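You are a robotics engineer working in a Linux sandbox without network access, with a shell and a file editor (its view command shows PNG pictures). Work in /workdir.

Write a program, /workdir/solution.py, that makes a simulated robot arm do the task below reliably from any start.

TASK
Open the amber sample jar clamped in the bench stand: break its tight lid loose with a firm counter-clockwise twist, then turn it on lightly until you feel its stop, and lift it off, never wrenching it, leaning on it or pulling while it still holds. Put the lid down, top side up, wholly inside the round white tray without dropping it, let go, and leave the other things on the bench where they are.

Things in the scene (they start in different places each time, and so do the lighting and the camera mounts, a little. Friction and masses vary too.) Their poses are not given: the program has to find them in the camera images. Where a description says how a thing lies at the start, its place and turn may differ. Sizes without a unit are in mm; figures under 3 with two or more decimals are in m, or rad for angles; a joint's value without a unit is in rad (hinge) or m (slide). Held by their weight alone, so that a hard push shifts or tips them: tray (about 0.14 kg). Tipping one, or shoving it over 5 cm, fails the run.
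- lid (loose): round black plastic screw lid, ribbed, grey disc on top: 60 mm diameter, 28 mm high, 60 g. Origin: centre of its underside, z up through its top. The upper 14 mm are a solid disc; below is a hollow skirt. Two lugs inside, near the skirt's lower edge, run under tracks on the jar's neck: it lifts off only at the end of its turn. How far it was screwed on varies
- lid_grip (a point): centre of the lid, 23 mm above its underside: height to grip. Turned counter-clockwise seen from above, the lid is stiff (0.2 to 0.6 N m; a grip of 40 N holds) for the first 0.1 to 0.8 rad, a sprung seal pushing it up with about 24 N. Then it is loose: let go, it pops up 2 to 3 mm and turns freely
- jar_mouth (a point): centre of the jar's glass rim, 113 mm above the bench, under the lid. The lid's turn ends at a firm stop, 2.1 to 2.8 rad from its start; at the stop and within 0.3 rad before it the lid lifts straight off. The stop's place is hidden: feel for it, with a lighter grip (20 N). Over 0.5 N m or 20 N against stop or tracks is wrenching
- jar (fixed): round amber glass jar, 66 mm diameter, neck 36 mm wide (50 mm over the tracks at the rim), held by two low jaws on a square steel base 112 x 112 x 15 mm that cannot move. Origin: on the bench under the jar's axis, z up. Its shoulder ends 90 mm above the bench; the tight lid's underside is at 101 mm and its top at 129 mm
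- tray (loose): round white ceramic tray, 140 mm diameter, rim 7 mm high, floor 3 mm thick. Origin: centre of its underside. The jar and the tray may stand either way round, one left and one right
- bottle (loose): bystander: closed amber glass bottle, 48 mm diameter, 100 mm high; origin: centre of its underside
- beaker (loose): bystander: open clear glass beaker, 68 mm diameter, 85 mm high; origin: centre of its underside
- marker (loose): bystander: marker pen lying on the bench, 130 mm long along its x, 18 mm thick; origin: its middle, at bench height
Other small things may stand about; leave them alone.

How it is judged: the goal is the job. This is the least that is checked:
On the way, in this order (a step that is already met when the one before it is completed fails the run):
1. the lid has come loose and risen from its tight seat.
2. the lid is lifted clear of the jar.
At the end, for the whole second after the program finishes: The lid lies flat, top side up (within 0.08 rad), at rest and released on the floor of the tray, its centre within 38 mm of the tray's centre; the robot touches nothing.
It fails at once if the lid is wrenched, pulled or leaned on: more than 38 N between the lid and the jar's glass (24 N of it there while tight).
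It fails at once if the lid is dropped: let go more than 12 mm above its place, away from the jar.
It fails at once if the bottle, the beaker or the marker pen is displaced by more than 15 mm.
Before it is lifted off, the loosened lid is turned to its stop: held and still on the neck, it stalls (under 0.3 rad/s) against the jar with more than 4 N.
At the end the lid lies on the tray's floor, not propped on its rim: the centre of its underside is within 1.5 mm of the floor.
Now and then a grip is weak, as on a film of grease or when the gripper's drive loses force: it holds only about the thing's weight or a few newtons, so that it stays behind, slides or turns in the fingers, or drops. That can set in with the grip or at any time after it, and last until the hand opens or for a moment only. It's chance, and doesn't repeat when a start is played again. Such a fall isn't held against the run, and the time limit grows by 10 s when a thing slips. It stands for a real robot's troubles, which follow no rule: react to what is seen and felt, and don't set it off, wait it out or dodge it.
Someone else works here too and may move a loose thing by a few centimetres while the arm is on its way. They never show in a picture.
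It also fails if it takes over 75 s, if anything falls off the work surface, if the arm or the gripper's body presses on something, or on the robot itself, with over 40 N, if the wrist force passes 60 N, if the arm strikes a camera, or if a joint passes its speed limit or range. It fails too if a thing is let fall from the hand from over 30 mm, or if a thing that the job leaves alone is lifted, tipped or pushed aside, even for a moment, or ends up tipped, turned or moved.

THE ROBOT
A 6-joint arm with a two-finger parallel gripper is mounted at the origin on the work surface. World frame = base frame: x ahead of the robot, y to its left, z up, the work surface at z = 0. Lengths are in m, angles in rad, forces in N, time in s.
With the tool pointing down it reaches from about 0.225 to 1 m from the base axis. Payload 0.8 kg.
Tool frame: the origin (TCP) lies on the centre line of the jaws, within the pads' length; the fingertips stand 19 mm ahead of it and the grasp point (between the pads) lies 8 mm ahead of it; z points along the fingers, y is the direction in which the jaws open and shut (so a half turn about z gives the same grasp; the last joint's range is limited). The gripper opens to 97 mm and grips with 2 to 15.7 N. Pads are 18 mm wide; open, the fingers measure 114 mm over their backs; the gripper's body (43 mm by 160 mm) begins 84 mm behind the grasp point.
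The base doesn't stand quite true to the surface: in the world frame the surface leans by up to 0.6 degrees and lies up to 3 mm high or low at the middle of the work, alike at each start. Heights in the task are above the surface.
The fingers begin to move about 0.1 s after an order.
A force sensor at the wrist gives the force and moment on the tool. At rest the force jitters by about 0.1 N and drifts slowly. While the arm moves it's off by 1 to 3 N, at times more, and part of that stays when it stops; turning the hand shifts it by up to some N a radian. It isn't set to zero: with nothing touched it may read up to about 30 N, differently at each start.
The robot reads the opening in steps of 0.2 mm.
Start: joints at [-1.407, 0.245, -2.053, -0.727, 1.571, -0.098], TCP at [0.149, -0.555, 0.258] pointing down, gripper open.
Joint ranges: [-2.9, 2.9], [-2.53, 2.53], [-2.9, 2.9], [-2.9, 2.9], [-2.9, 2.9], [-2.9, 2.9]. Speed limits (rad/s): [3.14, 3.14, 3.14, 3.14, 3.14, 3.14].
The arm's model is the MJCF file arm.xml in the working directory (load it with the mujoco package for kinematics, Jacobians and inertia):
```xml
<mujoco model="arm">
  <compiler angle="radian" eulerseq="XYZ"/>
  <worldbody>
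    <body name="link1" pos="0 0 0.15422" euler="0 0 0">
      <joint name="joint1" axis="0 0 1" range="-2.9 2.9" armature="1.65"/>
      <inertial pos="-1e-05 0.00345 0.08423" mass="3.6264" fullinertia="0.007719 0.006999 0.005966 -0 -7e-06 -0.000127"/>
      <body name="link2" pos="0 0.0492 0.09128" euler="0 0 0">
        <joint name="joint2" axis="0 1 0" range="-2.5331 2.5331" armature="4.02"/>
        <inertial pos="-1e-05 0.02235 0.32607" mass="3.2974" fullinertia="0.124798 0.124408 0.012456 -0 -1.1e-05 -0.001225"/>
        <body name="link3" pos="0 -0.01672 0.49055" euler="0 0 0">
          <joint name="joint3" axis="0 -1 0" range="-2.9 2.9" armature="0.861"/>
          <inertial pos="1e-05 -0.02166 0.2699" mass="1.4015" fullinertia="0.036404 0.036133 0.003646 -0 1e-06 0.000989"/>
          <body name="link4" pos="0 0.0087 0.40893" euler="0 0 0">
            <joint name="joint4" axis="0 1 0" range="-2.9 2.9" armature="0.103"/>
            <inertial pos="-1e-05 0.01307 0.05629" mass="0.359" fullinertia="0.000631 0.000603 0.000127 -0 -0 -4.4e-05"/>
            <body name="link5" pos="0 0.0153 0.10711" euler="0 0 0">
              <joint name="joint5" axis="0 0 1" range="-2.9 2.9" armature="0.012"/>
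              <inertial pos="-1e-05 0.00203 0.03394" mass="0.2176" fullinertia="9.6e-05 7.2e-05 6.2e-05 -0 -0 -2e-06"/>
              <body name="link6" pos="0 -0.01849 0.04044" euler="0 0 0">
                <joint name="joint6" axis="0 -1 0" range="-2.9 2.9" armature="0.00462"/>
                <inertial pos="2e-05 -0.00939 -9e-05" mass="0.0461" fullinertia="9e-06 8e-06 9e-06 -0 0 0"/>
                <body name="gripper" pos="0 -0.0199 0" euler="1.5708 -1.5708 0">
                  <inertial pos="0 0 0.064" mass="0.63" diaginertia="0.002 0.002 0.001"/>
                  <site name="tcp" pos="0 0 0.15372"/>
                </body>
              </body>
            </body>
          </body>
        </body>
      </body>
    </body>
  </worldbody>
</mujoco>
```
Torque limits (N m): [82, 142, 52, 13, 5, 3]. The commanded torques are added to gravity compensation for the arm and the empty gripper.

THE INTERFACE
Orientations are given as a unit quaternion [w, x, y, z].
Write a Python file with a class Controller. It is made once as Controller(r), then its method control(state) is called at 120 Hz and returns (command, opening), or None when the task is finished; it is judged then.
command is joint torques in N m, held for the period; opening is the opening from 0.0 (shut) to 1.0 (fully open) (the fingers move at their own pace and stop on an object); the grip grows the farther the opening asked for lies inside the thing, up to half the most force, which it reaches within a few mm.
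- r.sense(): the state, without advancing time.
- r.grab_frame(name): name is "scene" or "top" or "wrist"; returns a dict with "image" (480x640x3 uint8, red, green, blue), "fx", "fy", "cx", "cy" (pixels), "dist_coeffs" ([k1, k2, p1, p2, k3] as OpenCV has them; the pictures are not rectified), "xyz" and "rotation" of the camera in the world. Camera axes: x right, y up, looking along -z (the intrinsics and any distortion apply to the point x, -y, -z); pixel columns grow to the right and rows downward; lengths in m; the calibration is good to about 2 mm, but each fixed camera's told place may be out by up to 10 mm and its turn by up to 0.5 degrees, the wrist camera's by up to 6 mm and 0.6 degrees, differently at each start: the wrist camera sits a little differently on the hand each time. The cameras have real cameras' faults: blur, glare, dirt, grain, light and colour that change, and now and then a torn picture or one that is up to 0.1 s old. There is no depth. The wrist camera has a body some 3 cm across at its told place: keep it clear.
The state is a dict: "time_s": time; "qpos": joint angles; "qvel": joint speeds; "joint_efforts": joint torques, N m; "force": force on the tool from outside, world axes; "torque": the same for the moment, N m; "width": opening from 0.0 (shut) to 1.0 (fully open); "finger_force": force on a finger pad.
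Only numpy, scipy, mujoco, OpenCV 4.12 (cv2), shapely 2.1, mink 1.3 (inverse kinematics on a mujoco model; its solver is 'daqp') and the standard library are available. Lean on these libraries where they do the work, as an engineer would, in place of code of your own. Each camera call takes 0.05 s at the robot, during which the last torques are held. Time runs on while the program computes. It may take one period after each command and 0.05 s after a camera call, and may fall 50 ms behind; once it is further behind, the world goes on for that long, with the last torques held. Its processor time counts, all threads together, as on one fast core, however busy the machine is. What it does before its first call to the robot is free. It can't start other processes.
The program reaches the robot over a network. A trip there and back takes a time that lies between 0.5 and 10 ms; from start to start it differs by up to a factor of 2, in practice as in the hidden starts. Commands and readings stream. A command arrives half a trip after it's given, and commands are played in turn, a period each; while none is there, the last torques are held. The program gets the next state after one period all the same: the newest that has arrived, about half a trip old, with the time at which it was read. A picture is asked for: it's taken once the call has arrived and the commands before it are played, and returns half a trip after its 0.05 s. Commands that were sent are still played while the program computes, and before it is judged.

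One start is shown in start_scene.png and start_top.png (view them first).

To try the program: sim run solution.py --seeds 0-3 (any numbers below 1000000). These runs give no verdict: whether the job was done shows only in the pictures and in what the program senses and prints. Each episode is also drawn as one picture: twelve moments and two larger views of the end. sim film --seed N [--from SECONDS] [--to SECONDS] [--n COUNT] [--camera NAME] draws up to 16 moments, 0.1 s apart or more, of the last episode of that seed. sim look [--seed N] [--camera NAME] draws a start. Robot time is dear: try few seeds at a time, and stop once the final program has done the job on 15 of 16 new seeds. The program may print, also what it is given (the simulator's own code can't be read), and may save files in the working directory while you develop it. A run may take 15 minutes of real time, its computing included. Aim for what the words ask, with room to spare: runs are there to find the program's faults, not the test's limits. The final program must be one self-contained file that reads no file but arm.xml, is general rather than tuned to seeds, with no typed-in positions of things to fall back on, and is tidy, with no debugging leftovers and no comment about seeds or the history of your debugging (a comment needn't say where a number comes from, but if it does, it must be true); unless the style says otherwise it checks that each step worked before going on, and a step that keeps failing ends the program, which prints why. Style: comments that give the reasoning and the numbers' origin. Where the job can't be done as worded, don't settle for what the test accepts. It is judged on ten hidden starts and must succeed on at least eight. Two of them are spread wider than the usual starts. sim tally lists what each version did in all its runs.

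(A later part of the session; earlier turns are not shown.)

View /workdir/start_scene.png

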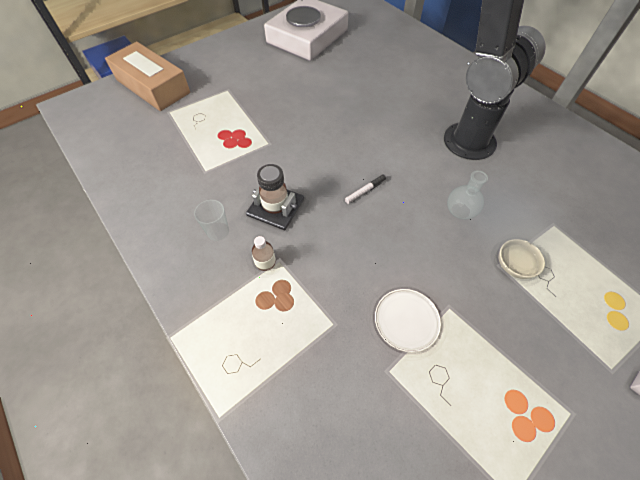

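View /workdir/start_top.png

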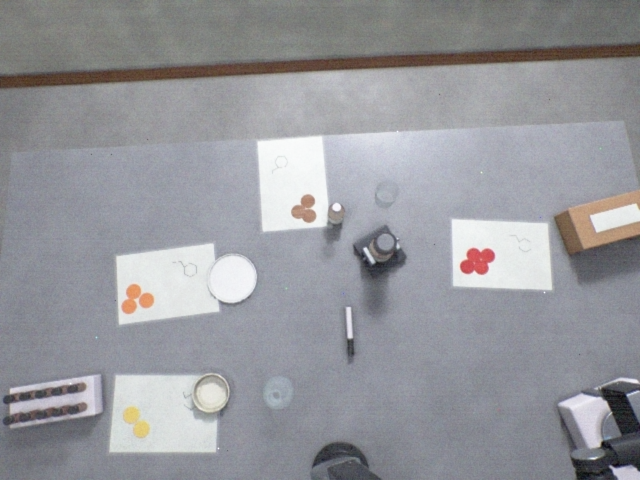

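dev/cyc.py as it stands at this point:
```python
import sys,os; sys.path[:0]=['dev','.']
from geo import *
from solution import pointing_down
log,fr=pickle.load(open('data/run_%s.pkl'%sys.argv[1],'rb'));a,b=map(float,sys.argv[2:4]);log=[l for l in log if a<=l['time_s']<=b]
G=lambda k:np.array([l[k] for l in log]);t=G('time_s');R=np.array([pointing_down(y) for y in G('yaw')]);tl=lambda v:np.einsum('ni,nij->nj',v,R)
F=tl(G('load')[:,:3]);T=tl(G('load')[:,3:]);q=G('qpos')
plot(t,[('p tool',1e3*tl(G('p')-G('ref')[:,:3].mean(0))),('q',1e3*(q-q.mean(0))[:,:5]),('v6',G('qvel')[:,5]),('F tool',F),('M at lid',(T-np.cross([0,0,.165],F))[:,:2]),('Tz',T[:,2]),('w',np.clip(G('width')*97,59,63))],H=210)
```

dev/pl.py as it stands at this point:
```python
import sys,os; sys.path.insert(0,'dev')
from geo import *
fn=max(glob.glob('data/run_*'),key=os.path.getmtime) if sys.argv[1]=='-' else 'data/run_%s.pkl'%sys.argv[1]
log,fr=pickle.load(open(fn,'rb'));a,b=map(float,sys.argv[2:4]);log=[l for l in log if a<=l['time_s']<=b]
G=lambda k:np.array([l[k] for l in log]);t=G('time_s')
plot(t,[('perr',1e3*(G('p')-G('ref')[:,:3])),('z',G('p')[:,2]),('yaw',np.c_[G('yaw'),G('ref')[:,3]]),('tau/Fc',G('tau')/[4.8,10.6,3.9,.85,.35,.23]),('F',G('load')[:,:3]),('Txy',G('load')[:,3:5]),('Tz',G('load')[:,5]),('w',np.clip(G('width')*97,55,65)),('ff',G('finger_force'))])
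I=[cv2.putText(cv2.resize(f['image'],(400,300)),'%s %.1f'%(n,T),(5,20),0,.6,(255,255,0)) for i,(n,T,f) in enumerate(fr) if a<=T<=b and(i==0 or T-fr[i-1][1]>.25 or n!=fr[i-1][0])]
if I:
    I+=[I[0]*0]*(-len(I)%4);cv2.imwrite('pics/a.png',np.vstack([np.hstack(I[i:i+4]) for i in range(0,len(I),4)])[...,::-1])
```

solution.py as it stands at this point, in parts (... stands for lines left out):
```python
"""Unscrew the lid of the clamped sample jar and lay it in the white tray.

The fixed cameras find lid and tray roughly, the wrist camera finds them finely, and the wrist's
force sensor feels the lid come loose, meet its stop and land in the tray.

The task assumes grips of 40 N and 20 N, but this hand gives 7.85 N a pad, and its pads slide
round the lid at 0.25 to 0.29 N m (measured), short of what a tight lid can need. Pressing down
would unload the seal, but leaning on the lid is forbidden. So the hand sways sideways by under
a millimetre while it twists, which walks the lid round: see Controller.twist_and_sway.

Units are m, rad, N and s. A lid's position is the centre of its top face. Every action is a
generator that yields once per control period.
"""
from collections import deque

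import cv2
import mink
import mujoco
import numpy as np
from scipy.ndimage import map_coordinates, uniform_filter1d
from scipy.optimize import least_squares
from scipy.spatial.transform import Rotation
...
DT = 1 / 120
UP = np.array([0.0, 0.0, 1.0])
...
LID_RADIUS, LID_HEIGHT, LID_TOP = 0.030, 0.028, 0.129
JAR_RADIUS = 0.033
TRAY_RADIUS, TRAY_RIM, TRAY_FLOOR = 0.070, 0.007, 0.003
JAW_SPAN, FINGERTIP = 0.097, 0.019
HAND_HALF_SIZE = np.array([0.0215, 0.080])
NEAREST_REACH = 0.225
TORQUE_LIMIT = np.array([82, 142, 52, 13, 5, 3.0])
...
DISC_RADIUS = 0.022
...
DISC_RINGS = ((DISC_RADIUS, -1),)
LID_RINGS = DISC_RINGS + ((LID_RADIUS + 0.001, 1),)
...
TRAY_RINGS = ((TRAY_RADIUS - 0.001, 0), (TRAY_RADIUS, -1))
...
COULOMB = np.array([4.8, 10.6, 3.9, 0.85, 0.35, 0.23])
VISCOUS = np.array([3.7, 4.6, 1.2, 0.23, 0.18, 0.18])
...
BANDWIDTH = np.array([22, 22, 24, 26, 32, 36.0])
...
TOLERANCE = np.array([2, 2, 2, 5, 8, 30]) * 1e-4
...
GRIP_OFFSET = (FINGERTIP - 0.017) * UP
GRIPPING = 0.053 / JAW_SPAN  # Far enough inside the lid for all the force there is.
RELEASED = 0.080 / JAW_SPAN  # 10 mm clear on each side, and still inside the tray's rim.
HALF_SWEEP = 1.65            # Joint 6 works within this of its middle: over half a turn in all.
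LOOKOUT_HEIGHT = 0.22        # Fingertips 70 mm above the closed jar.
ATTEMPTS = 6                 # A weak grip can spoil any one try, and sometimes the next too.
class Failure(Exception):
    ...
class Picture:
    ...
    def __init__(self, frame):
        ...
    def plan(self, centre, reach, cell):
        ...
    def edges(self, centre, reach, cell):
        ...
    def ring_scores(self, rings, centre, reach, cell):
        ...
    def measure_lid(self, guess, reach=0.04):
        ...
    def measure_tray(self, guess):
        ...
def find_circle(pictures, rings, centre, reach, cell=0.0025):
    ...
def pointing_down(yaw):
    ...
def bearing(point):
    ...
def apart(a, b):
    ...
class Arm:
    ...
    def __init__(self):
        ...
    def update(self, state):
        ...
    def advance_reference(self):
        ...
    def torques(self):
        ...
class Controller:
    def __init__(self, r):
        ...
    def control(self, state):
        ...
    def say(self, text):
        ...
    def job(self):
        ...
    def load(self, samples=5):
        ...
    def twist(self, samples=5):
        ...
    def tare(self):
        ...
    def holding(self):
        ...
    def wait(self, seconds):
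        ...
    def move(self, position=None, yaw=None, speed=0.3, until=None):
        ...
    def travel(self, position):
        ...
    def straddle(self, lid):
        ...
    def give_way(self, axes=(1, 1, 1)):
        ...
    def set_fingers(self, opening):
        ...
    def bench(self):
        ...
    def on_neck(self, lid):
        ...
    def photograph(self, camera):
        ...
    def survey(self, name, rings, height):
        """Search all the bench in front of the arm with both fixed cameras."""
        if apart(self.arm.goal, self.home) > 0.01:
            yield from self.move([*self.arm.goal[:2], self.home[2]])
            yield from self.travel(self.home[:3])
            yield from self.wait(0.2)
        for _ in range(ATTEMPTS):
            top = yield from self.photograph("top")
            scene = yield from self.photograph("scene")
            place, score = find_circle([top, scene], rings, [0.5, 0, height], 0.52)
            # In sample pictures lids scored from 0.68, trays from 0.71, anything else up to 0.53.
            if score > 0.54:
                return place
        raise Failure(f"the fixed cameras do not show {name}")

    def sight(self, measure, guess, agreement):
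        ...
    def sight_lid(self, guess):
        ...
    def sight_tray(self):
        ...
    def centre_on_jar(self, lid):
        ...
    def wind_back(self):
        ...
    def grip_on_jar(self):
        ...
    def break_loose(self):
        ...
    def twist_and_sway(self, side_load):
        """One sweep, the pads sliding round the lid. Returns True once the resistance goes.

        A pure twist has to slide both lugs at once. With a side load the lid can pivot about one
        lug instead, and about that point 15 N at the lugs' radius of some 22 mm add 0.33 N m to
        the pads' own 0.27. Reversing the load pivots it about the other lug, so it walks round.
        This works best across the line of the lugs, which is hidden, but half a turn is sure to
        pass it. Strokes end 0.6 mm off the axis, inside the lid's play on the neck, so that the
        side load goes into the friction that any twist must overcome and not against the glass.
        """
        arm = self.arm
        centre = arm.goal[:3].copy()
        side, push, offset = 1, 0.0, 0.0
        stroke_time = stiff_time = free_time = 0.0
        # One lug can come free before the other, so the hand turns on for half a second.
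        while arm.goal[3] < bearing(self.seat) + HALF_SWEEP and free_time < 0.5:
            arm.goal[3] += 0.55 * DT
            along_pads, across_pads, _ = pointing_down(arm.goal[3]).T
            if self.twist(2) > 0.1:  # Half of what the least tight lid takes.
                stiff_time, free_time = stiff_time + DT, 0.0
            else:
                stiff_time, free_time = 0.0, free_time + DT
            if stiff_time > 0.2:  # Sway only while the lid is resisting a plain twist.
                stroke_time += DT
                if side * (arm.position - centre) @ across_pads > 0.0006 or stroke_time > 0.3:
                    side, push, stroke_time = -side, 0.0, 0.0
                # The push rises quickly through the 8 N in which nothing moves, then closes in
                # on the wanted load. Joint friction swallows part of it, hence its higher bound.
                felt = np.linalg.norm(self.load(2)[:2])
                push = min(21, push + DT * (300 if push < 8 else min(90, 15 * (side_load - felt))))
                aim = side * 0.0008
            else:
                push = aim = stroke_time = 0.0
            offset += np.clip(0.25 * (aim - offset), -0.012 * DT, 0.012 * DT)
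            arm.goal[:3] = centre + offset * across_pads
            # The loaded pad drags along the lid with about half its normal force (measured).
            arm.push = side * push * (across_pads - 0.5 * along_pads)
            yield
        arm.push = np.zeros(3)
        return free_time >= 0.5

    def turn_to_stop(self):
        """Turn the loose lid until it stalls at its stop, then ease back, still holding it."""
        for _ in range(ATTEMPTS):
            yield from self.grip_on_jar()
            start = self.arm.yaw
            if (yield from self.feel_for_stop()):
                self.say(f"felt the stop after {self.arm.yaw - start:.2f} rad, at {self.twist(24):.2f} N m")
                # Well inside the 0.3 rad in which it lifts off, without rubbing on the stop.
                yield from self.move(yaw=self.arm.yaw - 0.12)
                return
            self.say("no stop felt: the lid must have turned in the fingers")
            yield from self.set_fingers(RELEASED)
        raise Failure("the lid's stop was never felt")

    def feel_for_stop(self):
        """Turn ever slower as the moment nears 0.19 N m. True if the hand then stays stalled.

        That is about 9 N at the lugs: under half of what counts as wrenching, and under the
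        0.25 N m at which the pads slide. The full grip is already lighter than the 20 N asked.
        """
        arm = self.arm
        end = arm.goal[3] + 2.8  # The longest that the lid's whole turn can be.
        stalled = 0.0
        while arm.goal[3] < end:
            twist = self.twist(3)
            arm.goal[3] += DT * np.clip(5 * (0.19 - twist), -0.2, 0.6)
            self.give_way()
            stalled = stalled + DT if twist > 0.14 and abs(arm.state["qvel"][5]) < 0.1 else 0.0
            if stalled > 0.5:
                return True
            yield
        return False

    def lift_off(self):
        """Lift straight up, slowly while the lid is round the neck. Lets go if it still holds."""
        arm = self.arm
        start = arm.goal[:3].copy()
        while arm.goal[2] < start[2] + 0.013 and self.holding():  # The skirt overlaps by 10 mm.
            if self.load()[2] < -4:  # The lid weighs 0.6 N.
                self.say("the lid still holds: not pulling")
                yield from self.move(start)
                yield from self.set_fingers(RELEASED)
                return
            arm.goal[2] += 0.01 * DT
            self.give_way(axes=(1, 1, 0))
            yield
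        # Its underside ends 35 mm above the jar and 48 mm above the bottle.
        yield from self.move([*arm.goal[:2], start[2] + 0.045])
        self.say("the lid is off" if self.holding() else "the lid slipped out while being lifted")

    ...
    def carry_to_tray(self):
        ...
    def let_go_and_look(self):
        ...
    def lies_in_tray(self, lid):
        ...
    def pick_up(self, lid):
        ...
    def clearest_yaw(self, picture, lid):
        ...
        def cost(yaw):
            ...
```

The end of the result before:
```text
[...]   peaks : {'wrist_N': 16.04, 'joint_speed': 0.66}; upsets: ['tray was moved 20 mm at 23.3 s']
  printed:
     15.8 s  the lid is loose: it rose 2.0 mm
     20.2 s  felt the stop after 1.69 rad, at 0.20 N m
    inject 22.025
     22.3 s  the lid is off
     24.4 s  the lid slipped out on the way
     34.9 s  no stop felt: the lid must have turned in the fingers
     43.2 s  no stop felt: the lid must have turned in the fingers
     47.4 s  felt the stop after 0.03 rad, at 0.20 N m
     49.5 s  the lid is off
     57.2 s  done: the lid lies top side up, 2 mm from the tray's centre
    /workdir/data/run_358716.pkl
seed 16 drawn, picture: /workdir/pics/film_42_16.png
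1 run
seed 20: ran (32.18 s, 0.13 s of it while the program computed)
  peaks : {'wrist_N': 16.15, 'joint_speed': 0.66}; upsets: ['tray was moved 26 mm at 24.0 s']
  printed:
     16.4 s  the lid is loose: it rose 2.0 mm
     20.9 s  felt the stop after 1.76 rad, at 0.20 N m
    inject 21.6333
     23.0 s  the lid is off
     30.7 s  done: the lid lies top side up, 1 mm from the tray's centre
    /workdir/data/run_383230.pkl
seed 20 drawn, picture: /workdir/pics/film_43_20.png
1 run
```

```bash
cd /workdir; python dev/pl.py 358716 26 50; cp pics/p.png pics/p2.png; python dev/cyc.py 381299 9.5 16
```

View /workdir/pics/p2.png

View /workdir/pics/p.png

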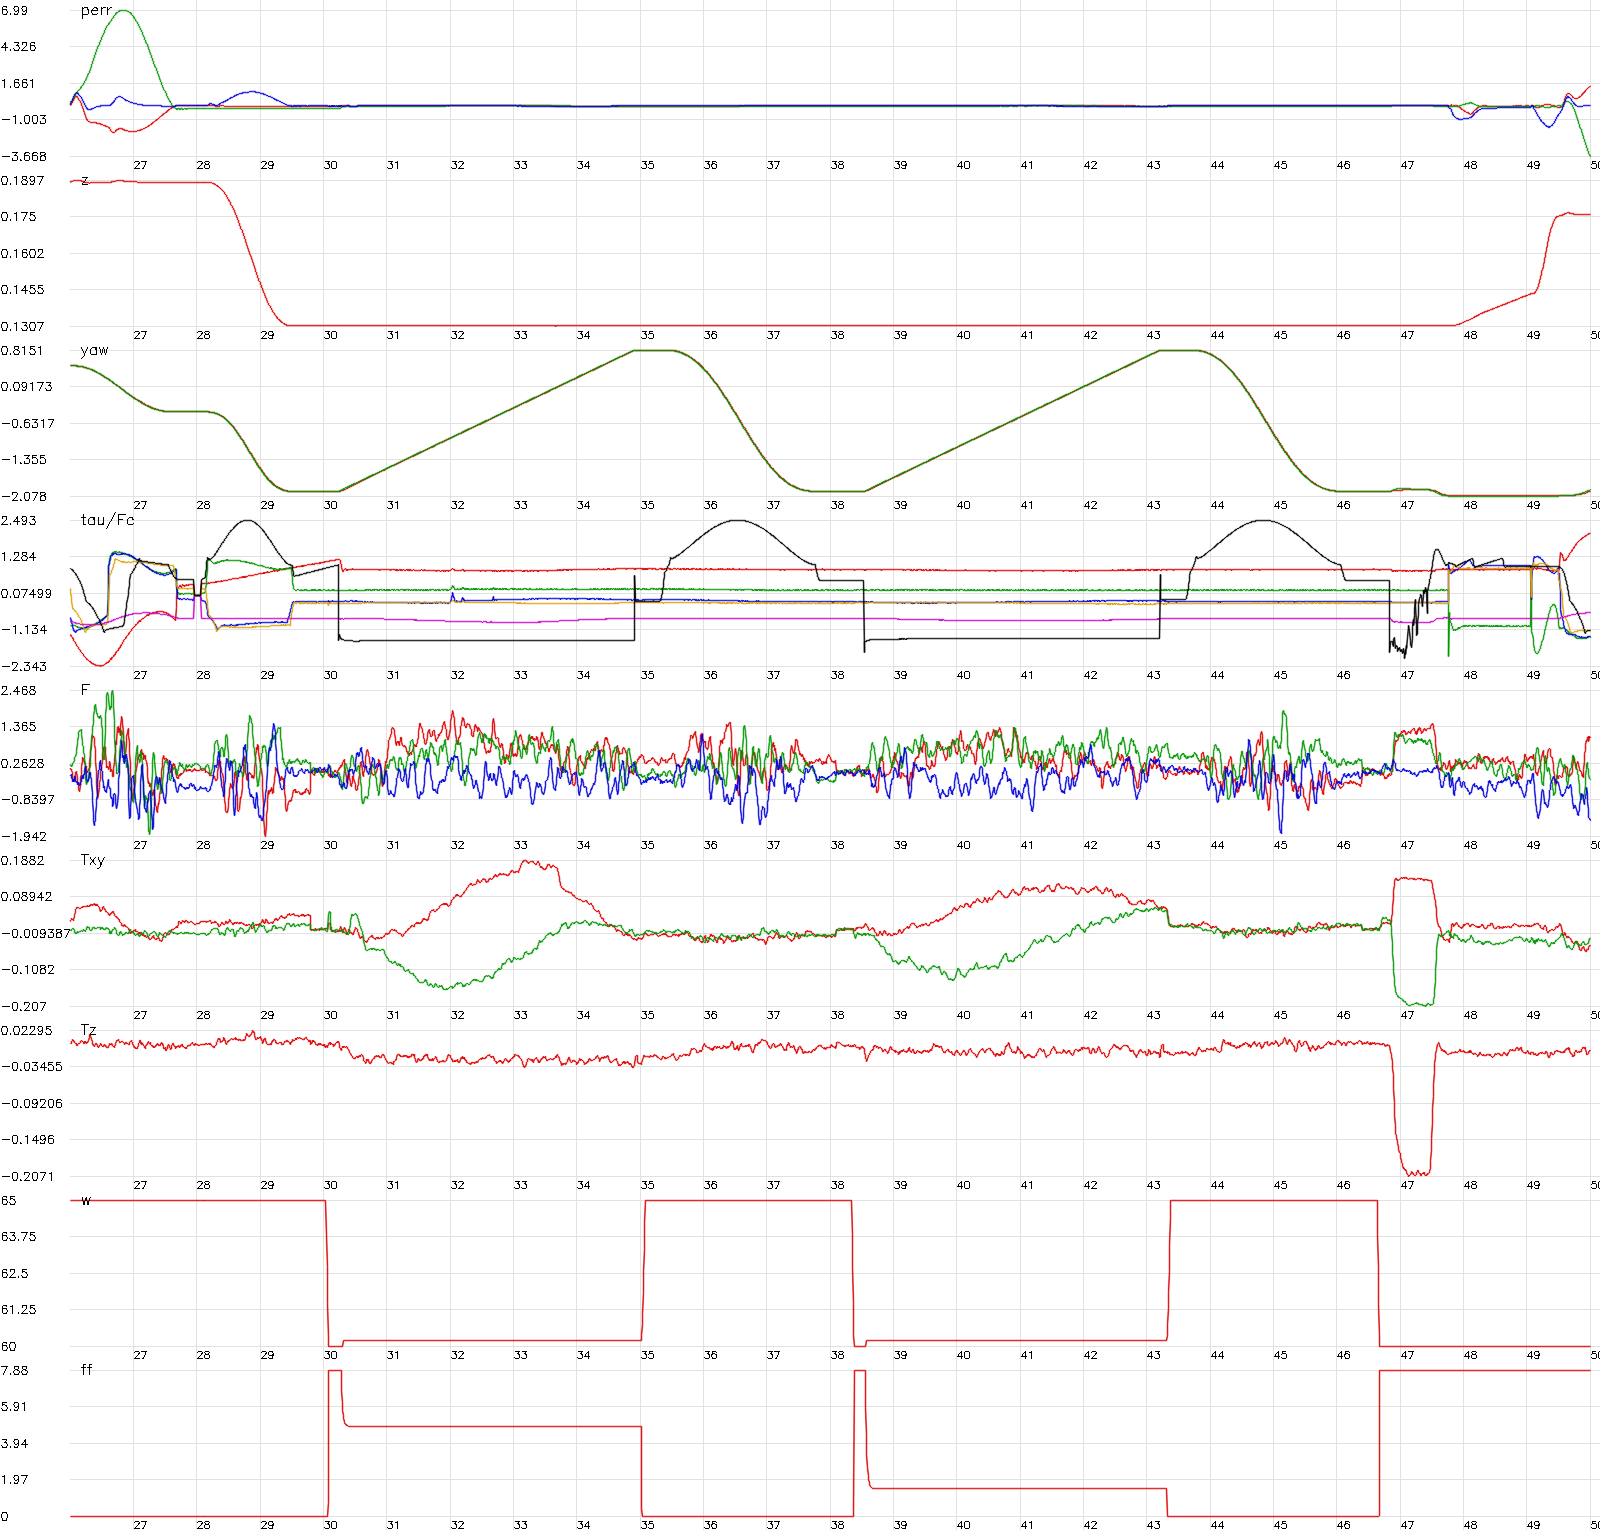

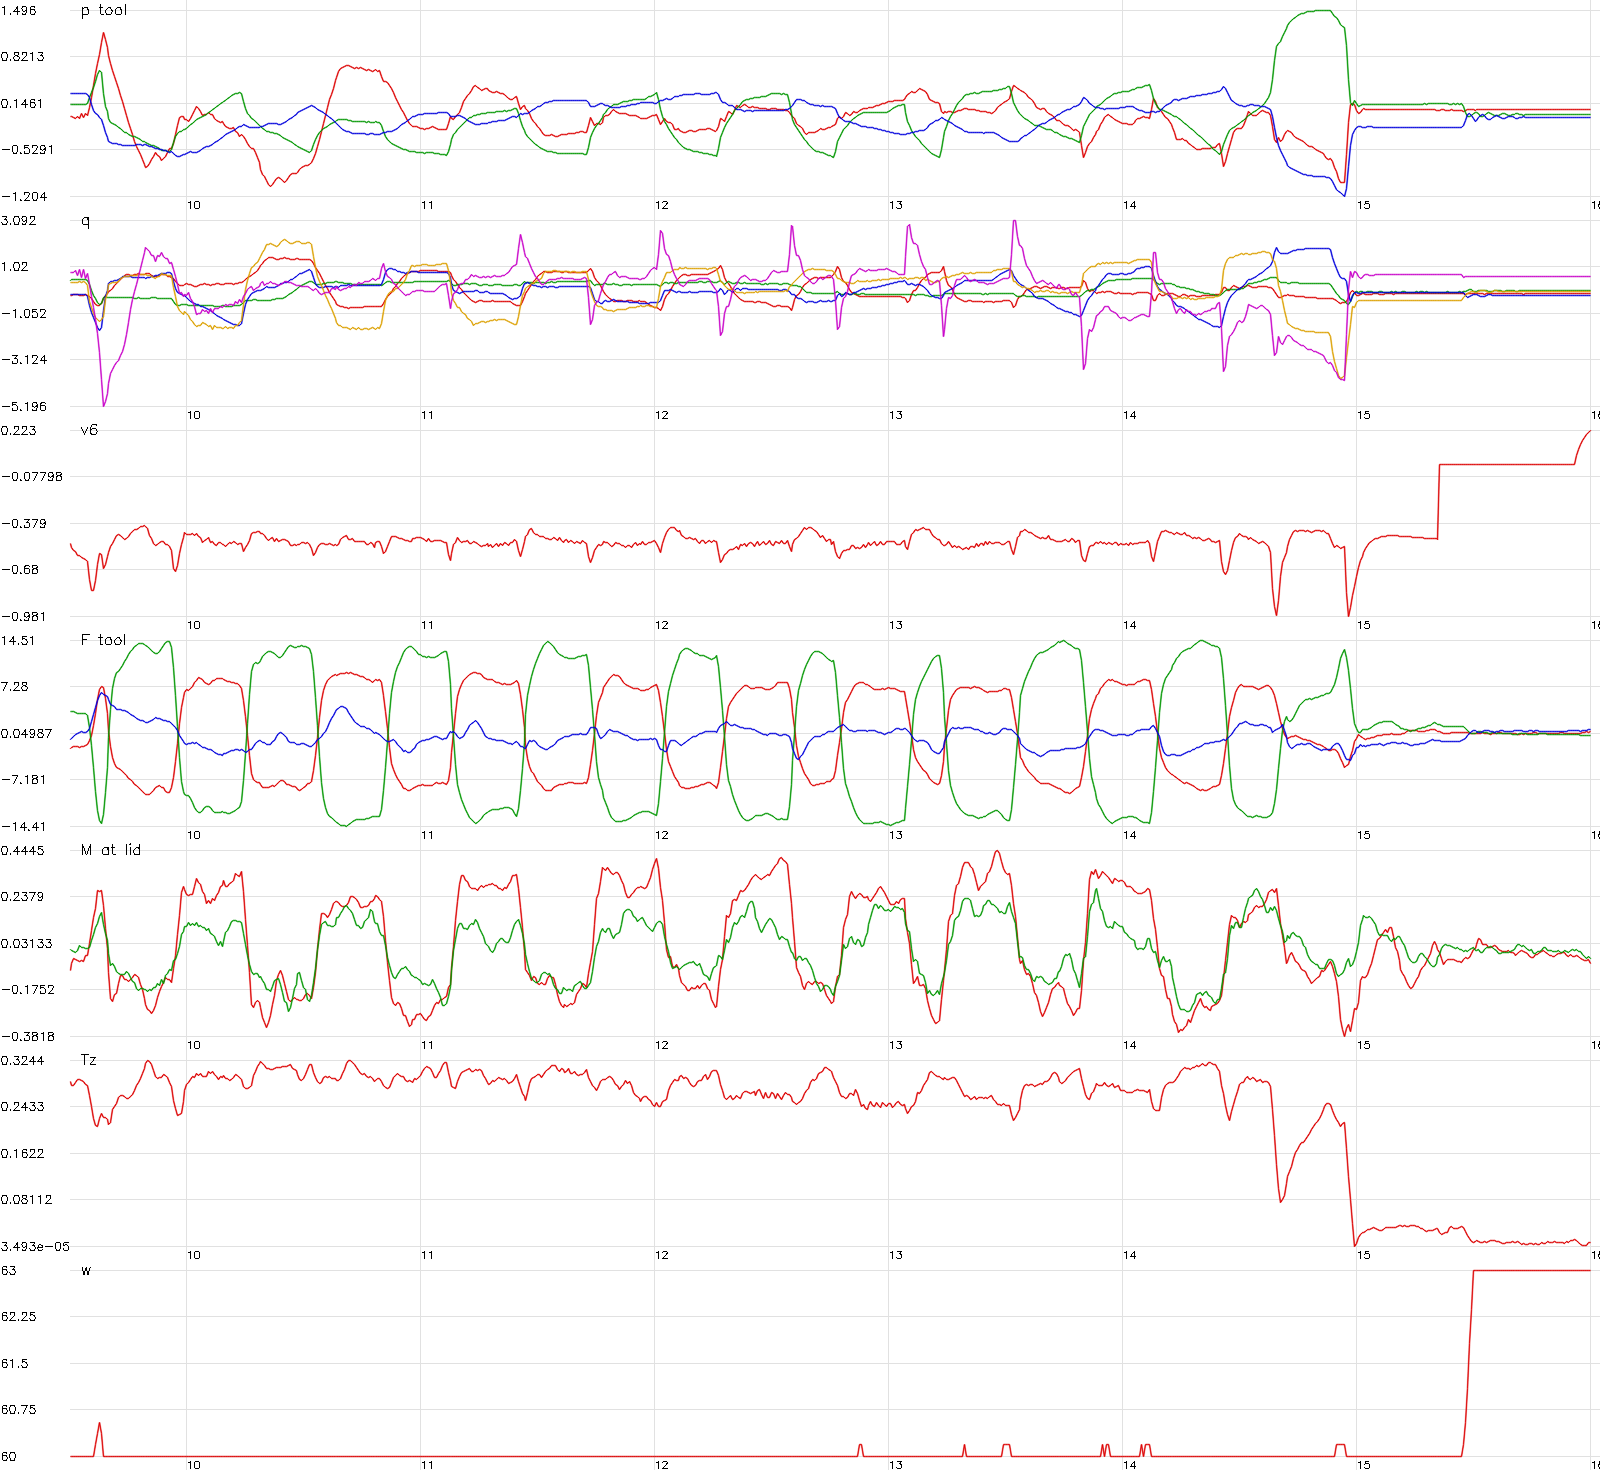

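```bash
cd /workdir; python - <<'E'
s=open('solution.py').read()
def rep(a,b):
    global s
    assert s.count(a)==1,a
    s=s.replace(a,b)
rep("sways sideways by under\na millimetre","sways sideways by about\na millimetre")
rep('''                push = min(21, push + DT * (300 if push < 8 else min(90, 15 * (side_load - felt))))
''','''                push += DT * (300 if push < 8 else min(90, 15 * (side_load - felt)))
                push = min(push, 21, 30 * stiff_time)  # Eased in: a hard first stroke drags upward.
''')
rep('''    # Moving.
''','''    def grip_fading(self):
        """A sound grip reads a steady 7.85 N."""
        return self.arm.state["finger_force"] < 6

    # Moving.
''')
rep('''        stalled = 0.0
        while arm.goal[3] < end:
''','''        stalled = faded = 0.0
        while arm.goal[3] < end and faded < 0.1:  # A faded grip would slide over the stop.
            faded = faded + DT if self.grip_fading() else 0.0
''')
rep("no stop felt: the lid must have turned in the fingers","no stop felt, as the grip was weak: gripping again")
rep('''Lets go if it still holds."""''','''Lets go if anything is amiss."""''')
rep('''            if self.load()[2] < -4:  # The lid weighs 0.6 N.
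                self.say("the lid still holds: not pulling")
''','''            caught = self.load()[2] < -4  # The lid weighs 0.6 N.
            if caught or self.grip_fading():
                self.say("the lid still holds: not pulling" if caught else "weak grip: putting the lid back")
''')
rep('''            # In sample pictures lids scored from 0.68, trays from 0.71, anything else up to 0.53.
            if score > 0.54:''','''            # Lids and trays scored 0.64 or more in sample pictures; the wrist camera confirms them.
            if score > 0.45:''')
rep('''pass it. Strokes end 0.6 mm off the axis, inside the lid's play on the neck, so that the
        side load goes into the friction that any twist must overcome and not against the glass.''','''pass it. Strokes end 0.6 mm off the axis (a loose lid was seen to shift 1.5 mm each way), so
        the side load goes into the friction that any twist must overcome, not against the neck.''')
open('solution.py','w').write(s)
E
sim run solution.py --seeds 100-107 | sed 's/(forces smoothed.*limit)//'
```

```text
seed 100: ran (30.76 s)
  peaks : {'wrist_N': 15.08, 'joint_speed': 0.66}
  printed:
     14.7 s  the lid is loose: it rose 2.1 mm
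     19.2 s  felt the stop after 1.77 rad, at 0.20 N m
     21.3 s  the lid is off
     29.4 s  done: the lid lies top side up, 1 mm from the tray's centre
seed 101: ran (32.19 s)
  peaks : {'wrist_N': 16.22, 'joint_speed': 0.66}
  printed:
     16.9 s  the lid is loose: it rose 2.0 mm
     21.3 s  felt the stop after 1.69 rad, at 0.19 N m
     23.4 s  the lid is off
     30.8 s  done: the lid lies top side up, 8 mm from the tray's centre
seed 102: ran (30.68 s)
  peaks : {'wrist_N': 15.78, 'joint_speed': 0.66}; upsets: ['tray was moved 26 mm at 21.9 s']
  printed:
     14.0 s  the lid is loose: it rose 2.1 mm
     18.6 s  felt the stop after 1.76 rad, at 0.20 N m
     20.7 s  the lid is off
     29.3 s  done: the lid lies top side up, 1 mm from the tray's centre
seed 103: ran (32.77 s)
  peaks : {'wrist_N': 15.92, 'joint_speed': 0.66}; upsets: ['tray was moved 18 mm at 24.7 s']
  printed:
     17.2 s  the lid is loose: it rose 2.1 mm
     21.7 s  felt the stop after 1.73 rad, at 0.20 N m
     23.8 s  the lid is off
     31.4 s  done: the lid lies top side up, 3 mm from the tray's centre
seed 104: ran (31.66 s)
  peaks : {'wrist_N': 14.77, 'joint_speed': 0.66}
  printed:
     15.6 s  the lid is loose: it rose 2.0 mm
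     20.1 s  felt the stop after 1.71 rad, at 0.19 N m
     22.2 s  the lid is off
     30.3 s  done: the lid lies top side up, 1 mm from the tray's centre
seed 105: ran (31.98 s)
  peaks : {'wrist_N': 15.43, 'joint_speed': 0.66}; upsets: ['tray was moved 29 mm at 23.5 s']
  printed:
     15.8 s  the lid is loose: it rose 2.1 mm
     20.3 s  felt the stop after 1.70 rad, at 0.20 N m
     22.4 s  the lid is off
     30.6 s  done: the lid lies top side up, 2 mm from the tray's centre
seed 106: ran (32.42 s)
  peaks : {'wrist_N': 15.79, 'joint_speed': 0.66}
  printed:
     17.1 s  the lid is loose: it rose 2.0 mm
     21.5 s  felt the stop after 1.73 rad, at 0.19 N m
     23.6 s  the lid is off
     31.1 s  done: the lid lies top side up, 1 mm from the tray's centre
seed 107: ran (31.27 s)
  peaks : {'wrist_N': 16.3, 'joint_speed': 0.66}
  printed:
     15.0 s  the lid is loose: it rose 2.0 mm
     19.5 s  felt the stop after 1.75 rad, at 0.20 N m
     21.6 s  the lid is off
     29.9 s  done: the lid lies top side up, 2 mm from the tray's centre
seed 100 drawn, picture: /workdir/pics/film_51_100.png
seed 101 drawn, picture: /workdir/pics/film_51_101.png
seed 102 drawn, picture: /workdir/pics/film_51_102.png
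seed 103 drawn, picture: /workdir/pics/film_51_103.png
seed 104 drawn, picture: /workdir/pics/film_51_104.png
seed 105 drawn, picture: /workdir/pics/film_51_105.png
seed 106 drawn, picture: /workdir/pics/film_51_106.png
seed 107 drawn, picture: /workdir/pics/film_51_107.png
8 run
```

```bash
cd /workdir; sim run solution.py --seeds 108-115 | sed 's/(forces smoothed.*limit)//' | grep -v drawn; python - <<'E'
import cv2,glob,numpy as np
T=[]
for s in range(100,116):
    im=cv2.imread(glob.glob(f'pics/film_*_{s}.png')[0]);T.append(np.hstack([im[:225,:300],im[450:675,900:],cv2.resize(im[675:,:600],(300,225),interpolation=cv2.INTER_AREA)]))
cv2.imwrite('pics/a.png',np.vstack([np.hstack(T[i:i+2]) for i in range(0,16,2)]))
E
sim tally | tail -8
```

View /workdir/pics/a.png

```text
seed 108: ran (41.53 s)
  peaks : {'wrist_N': 18.57, 'joint_speed': 0.66}; upsets: ['tray was moved 27 mm at 1.5 s']
  printed:
     19.8 s  the lid is still tight after a whole sweep
     24.8 s  the lid is loose: it rose 1.9 mm
     29.3 s  felt the stop after 1.72 rad, at 0.20 N m
     31.4 s  the lid is off
     40.2 s  done: the lid lies top side up, 0 mm from the tray's centre
seed 109: ran (36.33 s)
  peaks : {'wrist_N': 16.24, 'joint_speed': 0.71}
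  printed:
     10.6 s  the twist met no resistance, but the lid has not risen
     20.9 s  the lid is loose: it rose 1.9 mm
     25.4 s  felt the stop after 1.68 rad, at 0.19 N m
     27.4 s  the lid is off
     35.0 s  done: the lid lies top side up, 2 mm from the tray's centre
seed 110: ran (33.66 s)
  peaks : {'wrist_N': 17.09, 'joint_speed': 0.66}
  printed:
     18.3 s  the lid is loose: it rose 2.0 mm
     22.7 s  felt the stop after 1.69 rad, at 0.20 N m
     24.8 s  the lid is off
     32.3 s  done: the lid lies top side up, 0 mm from the tray's centre
seed 111: ran (31.63 s)
  peaks : {'wrist_N': 16.43, 'joint_speed': 0.66}
  printed:
     15.6 s  the lid is loose: it rose 2.0 mm
     20.1 s  felt the stop after 1.71 rad, at 0.20 N m
     22.1 s  the lid is off
     30.3 s  done: the lid lies top side up, 2 mm from the tray's centre
seed 112: ran (34.02 s)
  peaks : {'wrist_N': 15.3, 'joint_speed': 0.66}
  printed:
     11.7 s  the twist met no resistance, but the lid has not risen
     17.7 s  the lid is loose: it rose 2.0 mm
     22.2 s  felt the stop after 1.74 rad, at 0.20 N m
     24.3 s  the lid is off
     32.7 s  done: the lid lies top side up, 1 mm from the tray's centre
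seed 113: ran (37.01 s)
  peaks : {'wrist_N': 16.45, 'joint_speed': 0.66}
  printed:
     11.2 s  the twist met no resistance, but the lid has not risen
     20.1 s  the lid is loose: it rose 1.9 mm
     21.4 s  no stop felt, as the grip was weak: gripping again
     26.0 s  felt the stop after 1.63 rad, at 0.19 N m
     28.1 s  the lid is off
     35.6 s  done: the lid lies top side up, 3 mm from the tray's centre
seed 114: ran (32.96 s)
  peaks : {'wrist_N': 16.28, 'joint_speed': 0.66}
  printed:
     12.1 s  the lid is loose: it rose 2.0 mm
     17.9 s  no stop felt, as the grip was weak: gripping again
     22.1 s  felt the stop after 0.02 rad, at 0.21 N m
     24.2 s  the lid is off
     31.6 s  done: the lid lies top side up, 2 mm from the tray's centre
seed 115: ran (35.83 s)
  peaks : {'wrist_N': 16.72, 'joint_speed': 0.66}
  printed:
     10.4 s  the twist met no resistance, but the lid has not risen
     20.4 s  the lid is loose: it rose 2.0 mm
     24.8 s  felt the stop after 1.70 rad, at 0.20 N m
     26.9 s  the lid is off
     34.5 s  done: the lid lies top side up, 3 mm from the tray's centre
8 run
version 10, dev/t.py: 1 runs, on seeds 5; peak wrist force 16 N, highest fall 0 mm, largest shift of a thing to be left alone 0 mm
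version 11, dev/t.py: 9 runs, on seeds 7-15; peak wrist force 17 N, highest fall 0 mm, largest shift of a thing to be left alone 0 mm
version 12, dev/t.py: 1 runs, on seeds 16; peak wrist force 16 N, highest fall 21 mm, largest shift of a thing to be left alone 0 mm
version 13, dev/t.py: 2 runs, on seeds 17-18; peak wrist force 17 N, highest fall 126 mm, largest shift of a thing to be left alone 0 mm
version 14, dev/t.py: 1 runs, on seeds 19; peak wrist force 18 N, highest fall 43 mm, largest shift of a thing to be left alone 0 mm
version 15, dev/t.py: 1 runs, on seeds 16; peak wrist force 16 N, highest fall 21 mm, largest shift of a thing to be left alone 0 mm
version 16, dev/t.py: 1 runs, on seeds 20; peak wrist force 16 N, highest fall 2 mm, largest shift of a thing to be left alone 0 mm
version 17, solution.py as it stands: 16 runs, on seeds 100-115; peak wrist force 19 N, highest fall 0 mm, largest shift of a thing to be left alone 0 mm
```

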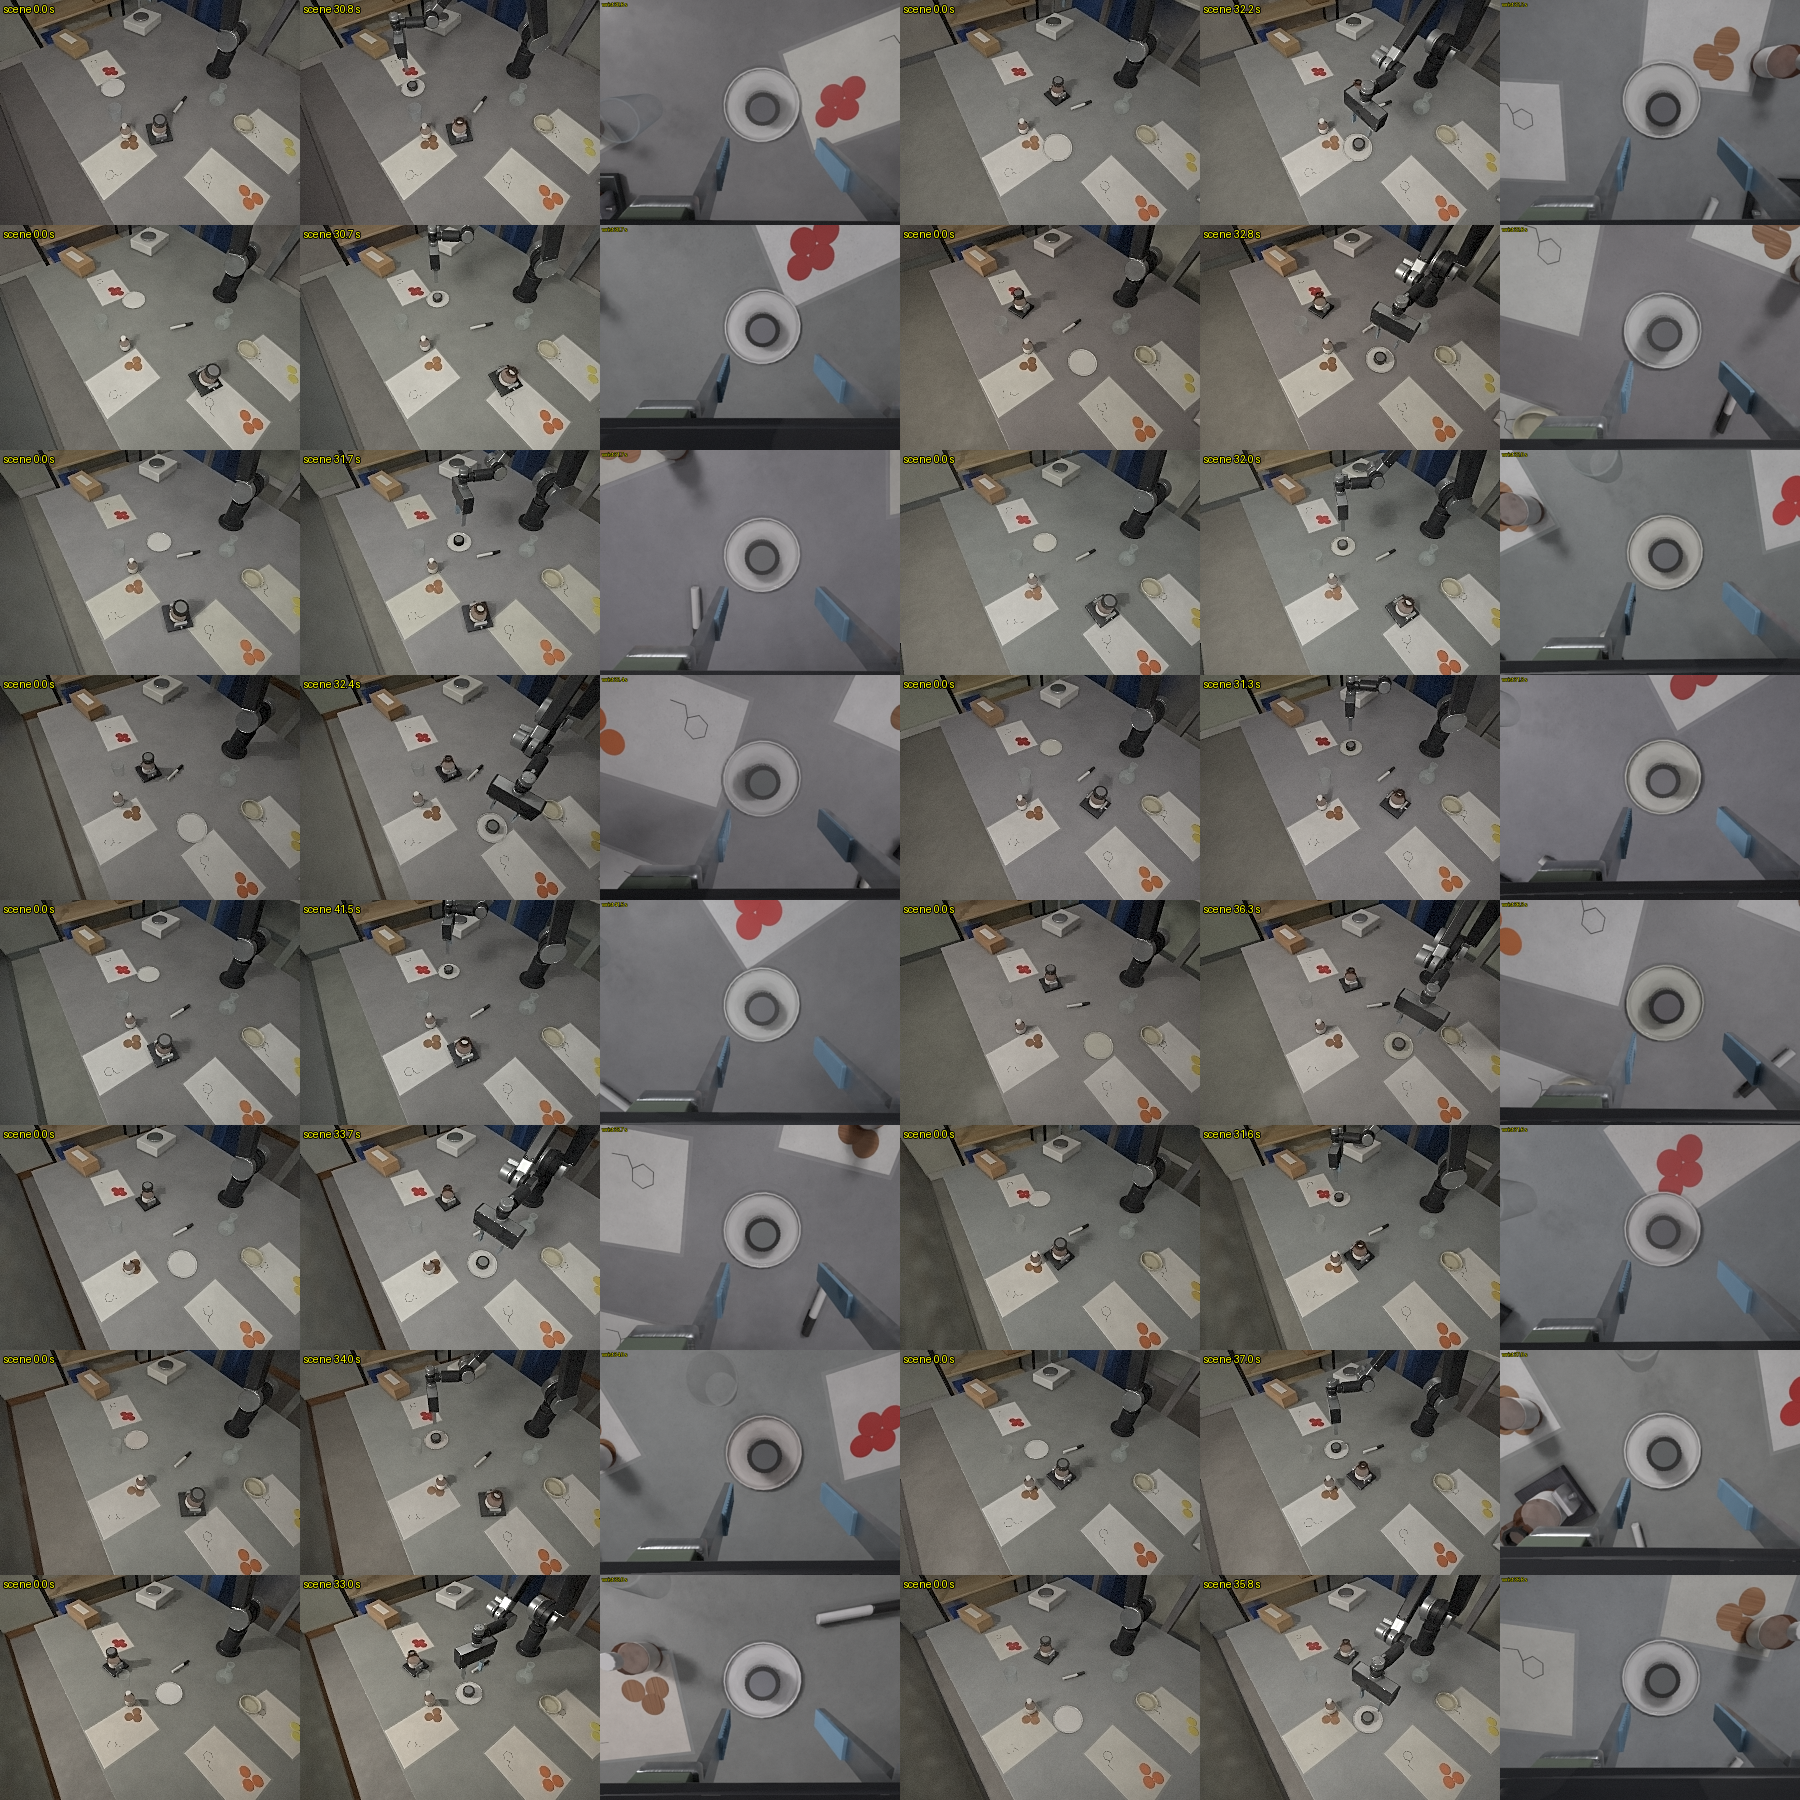

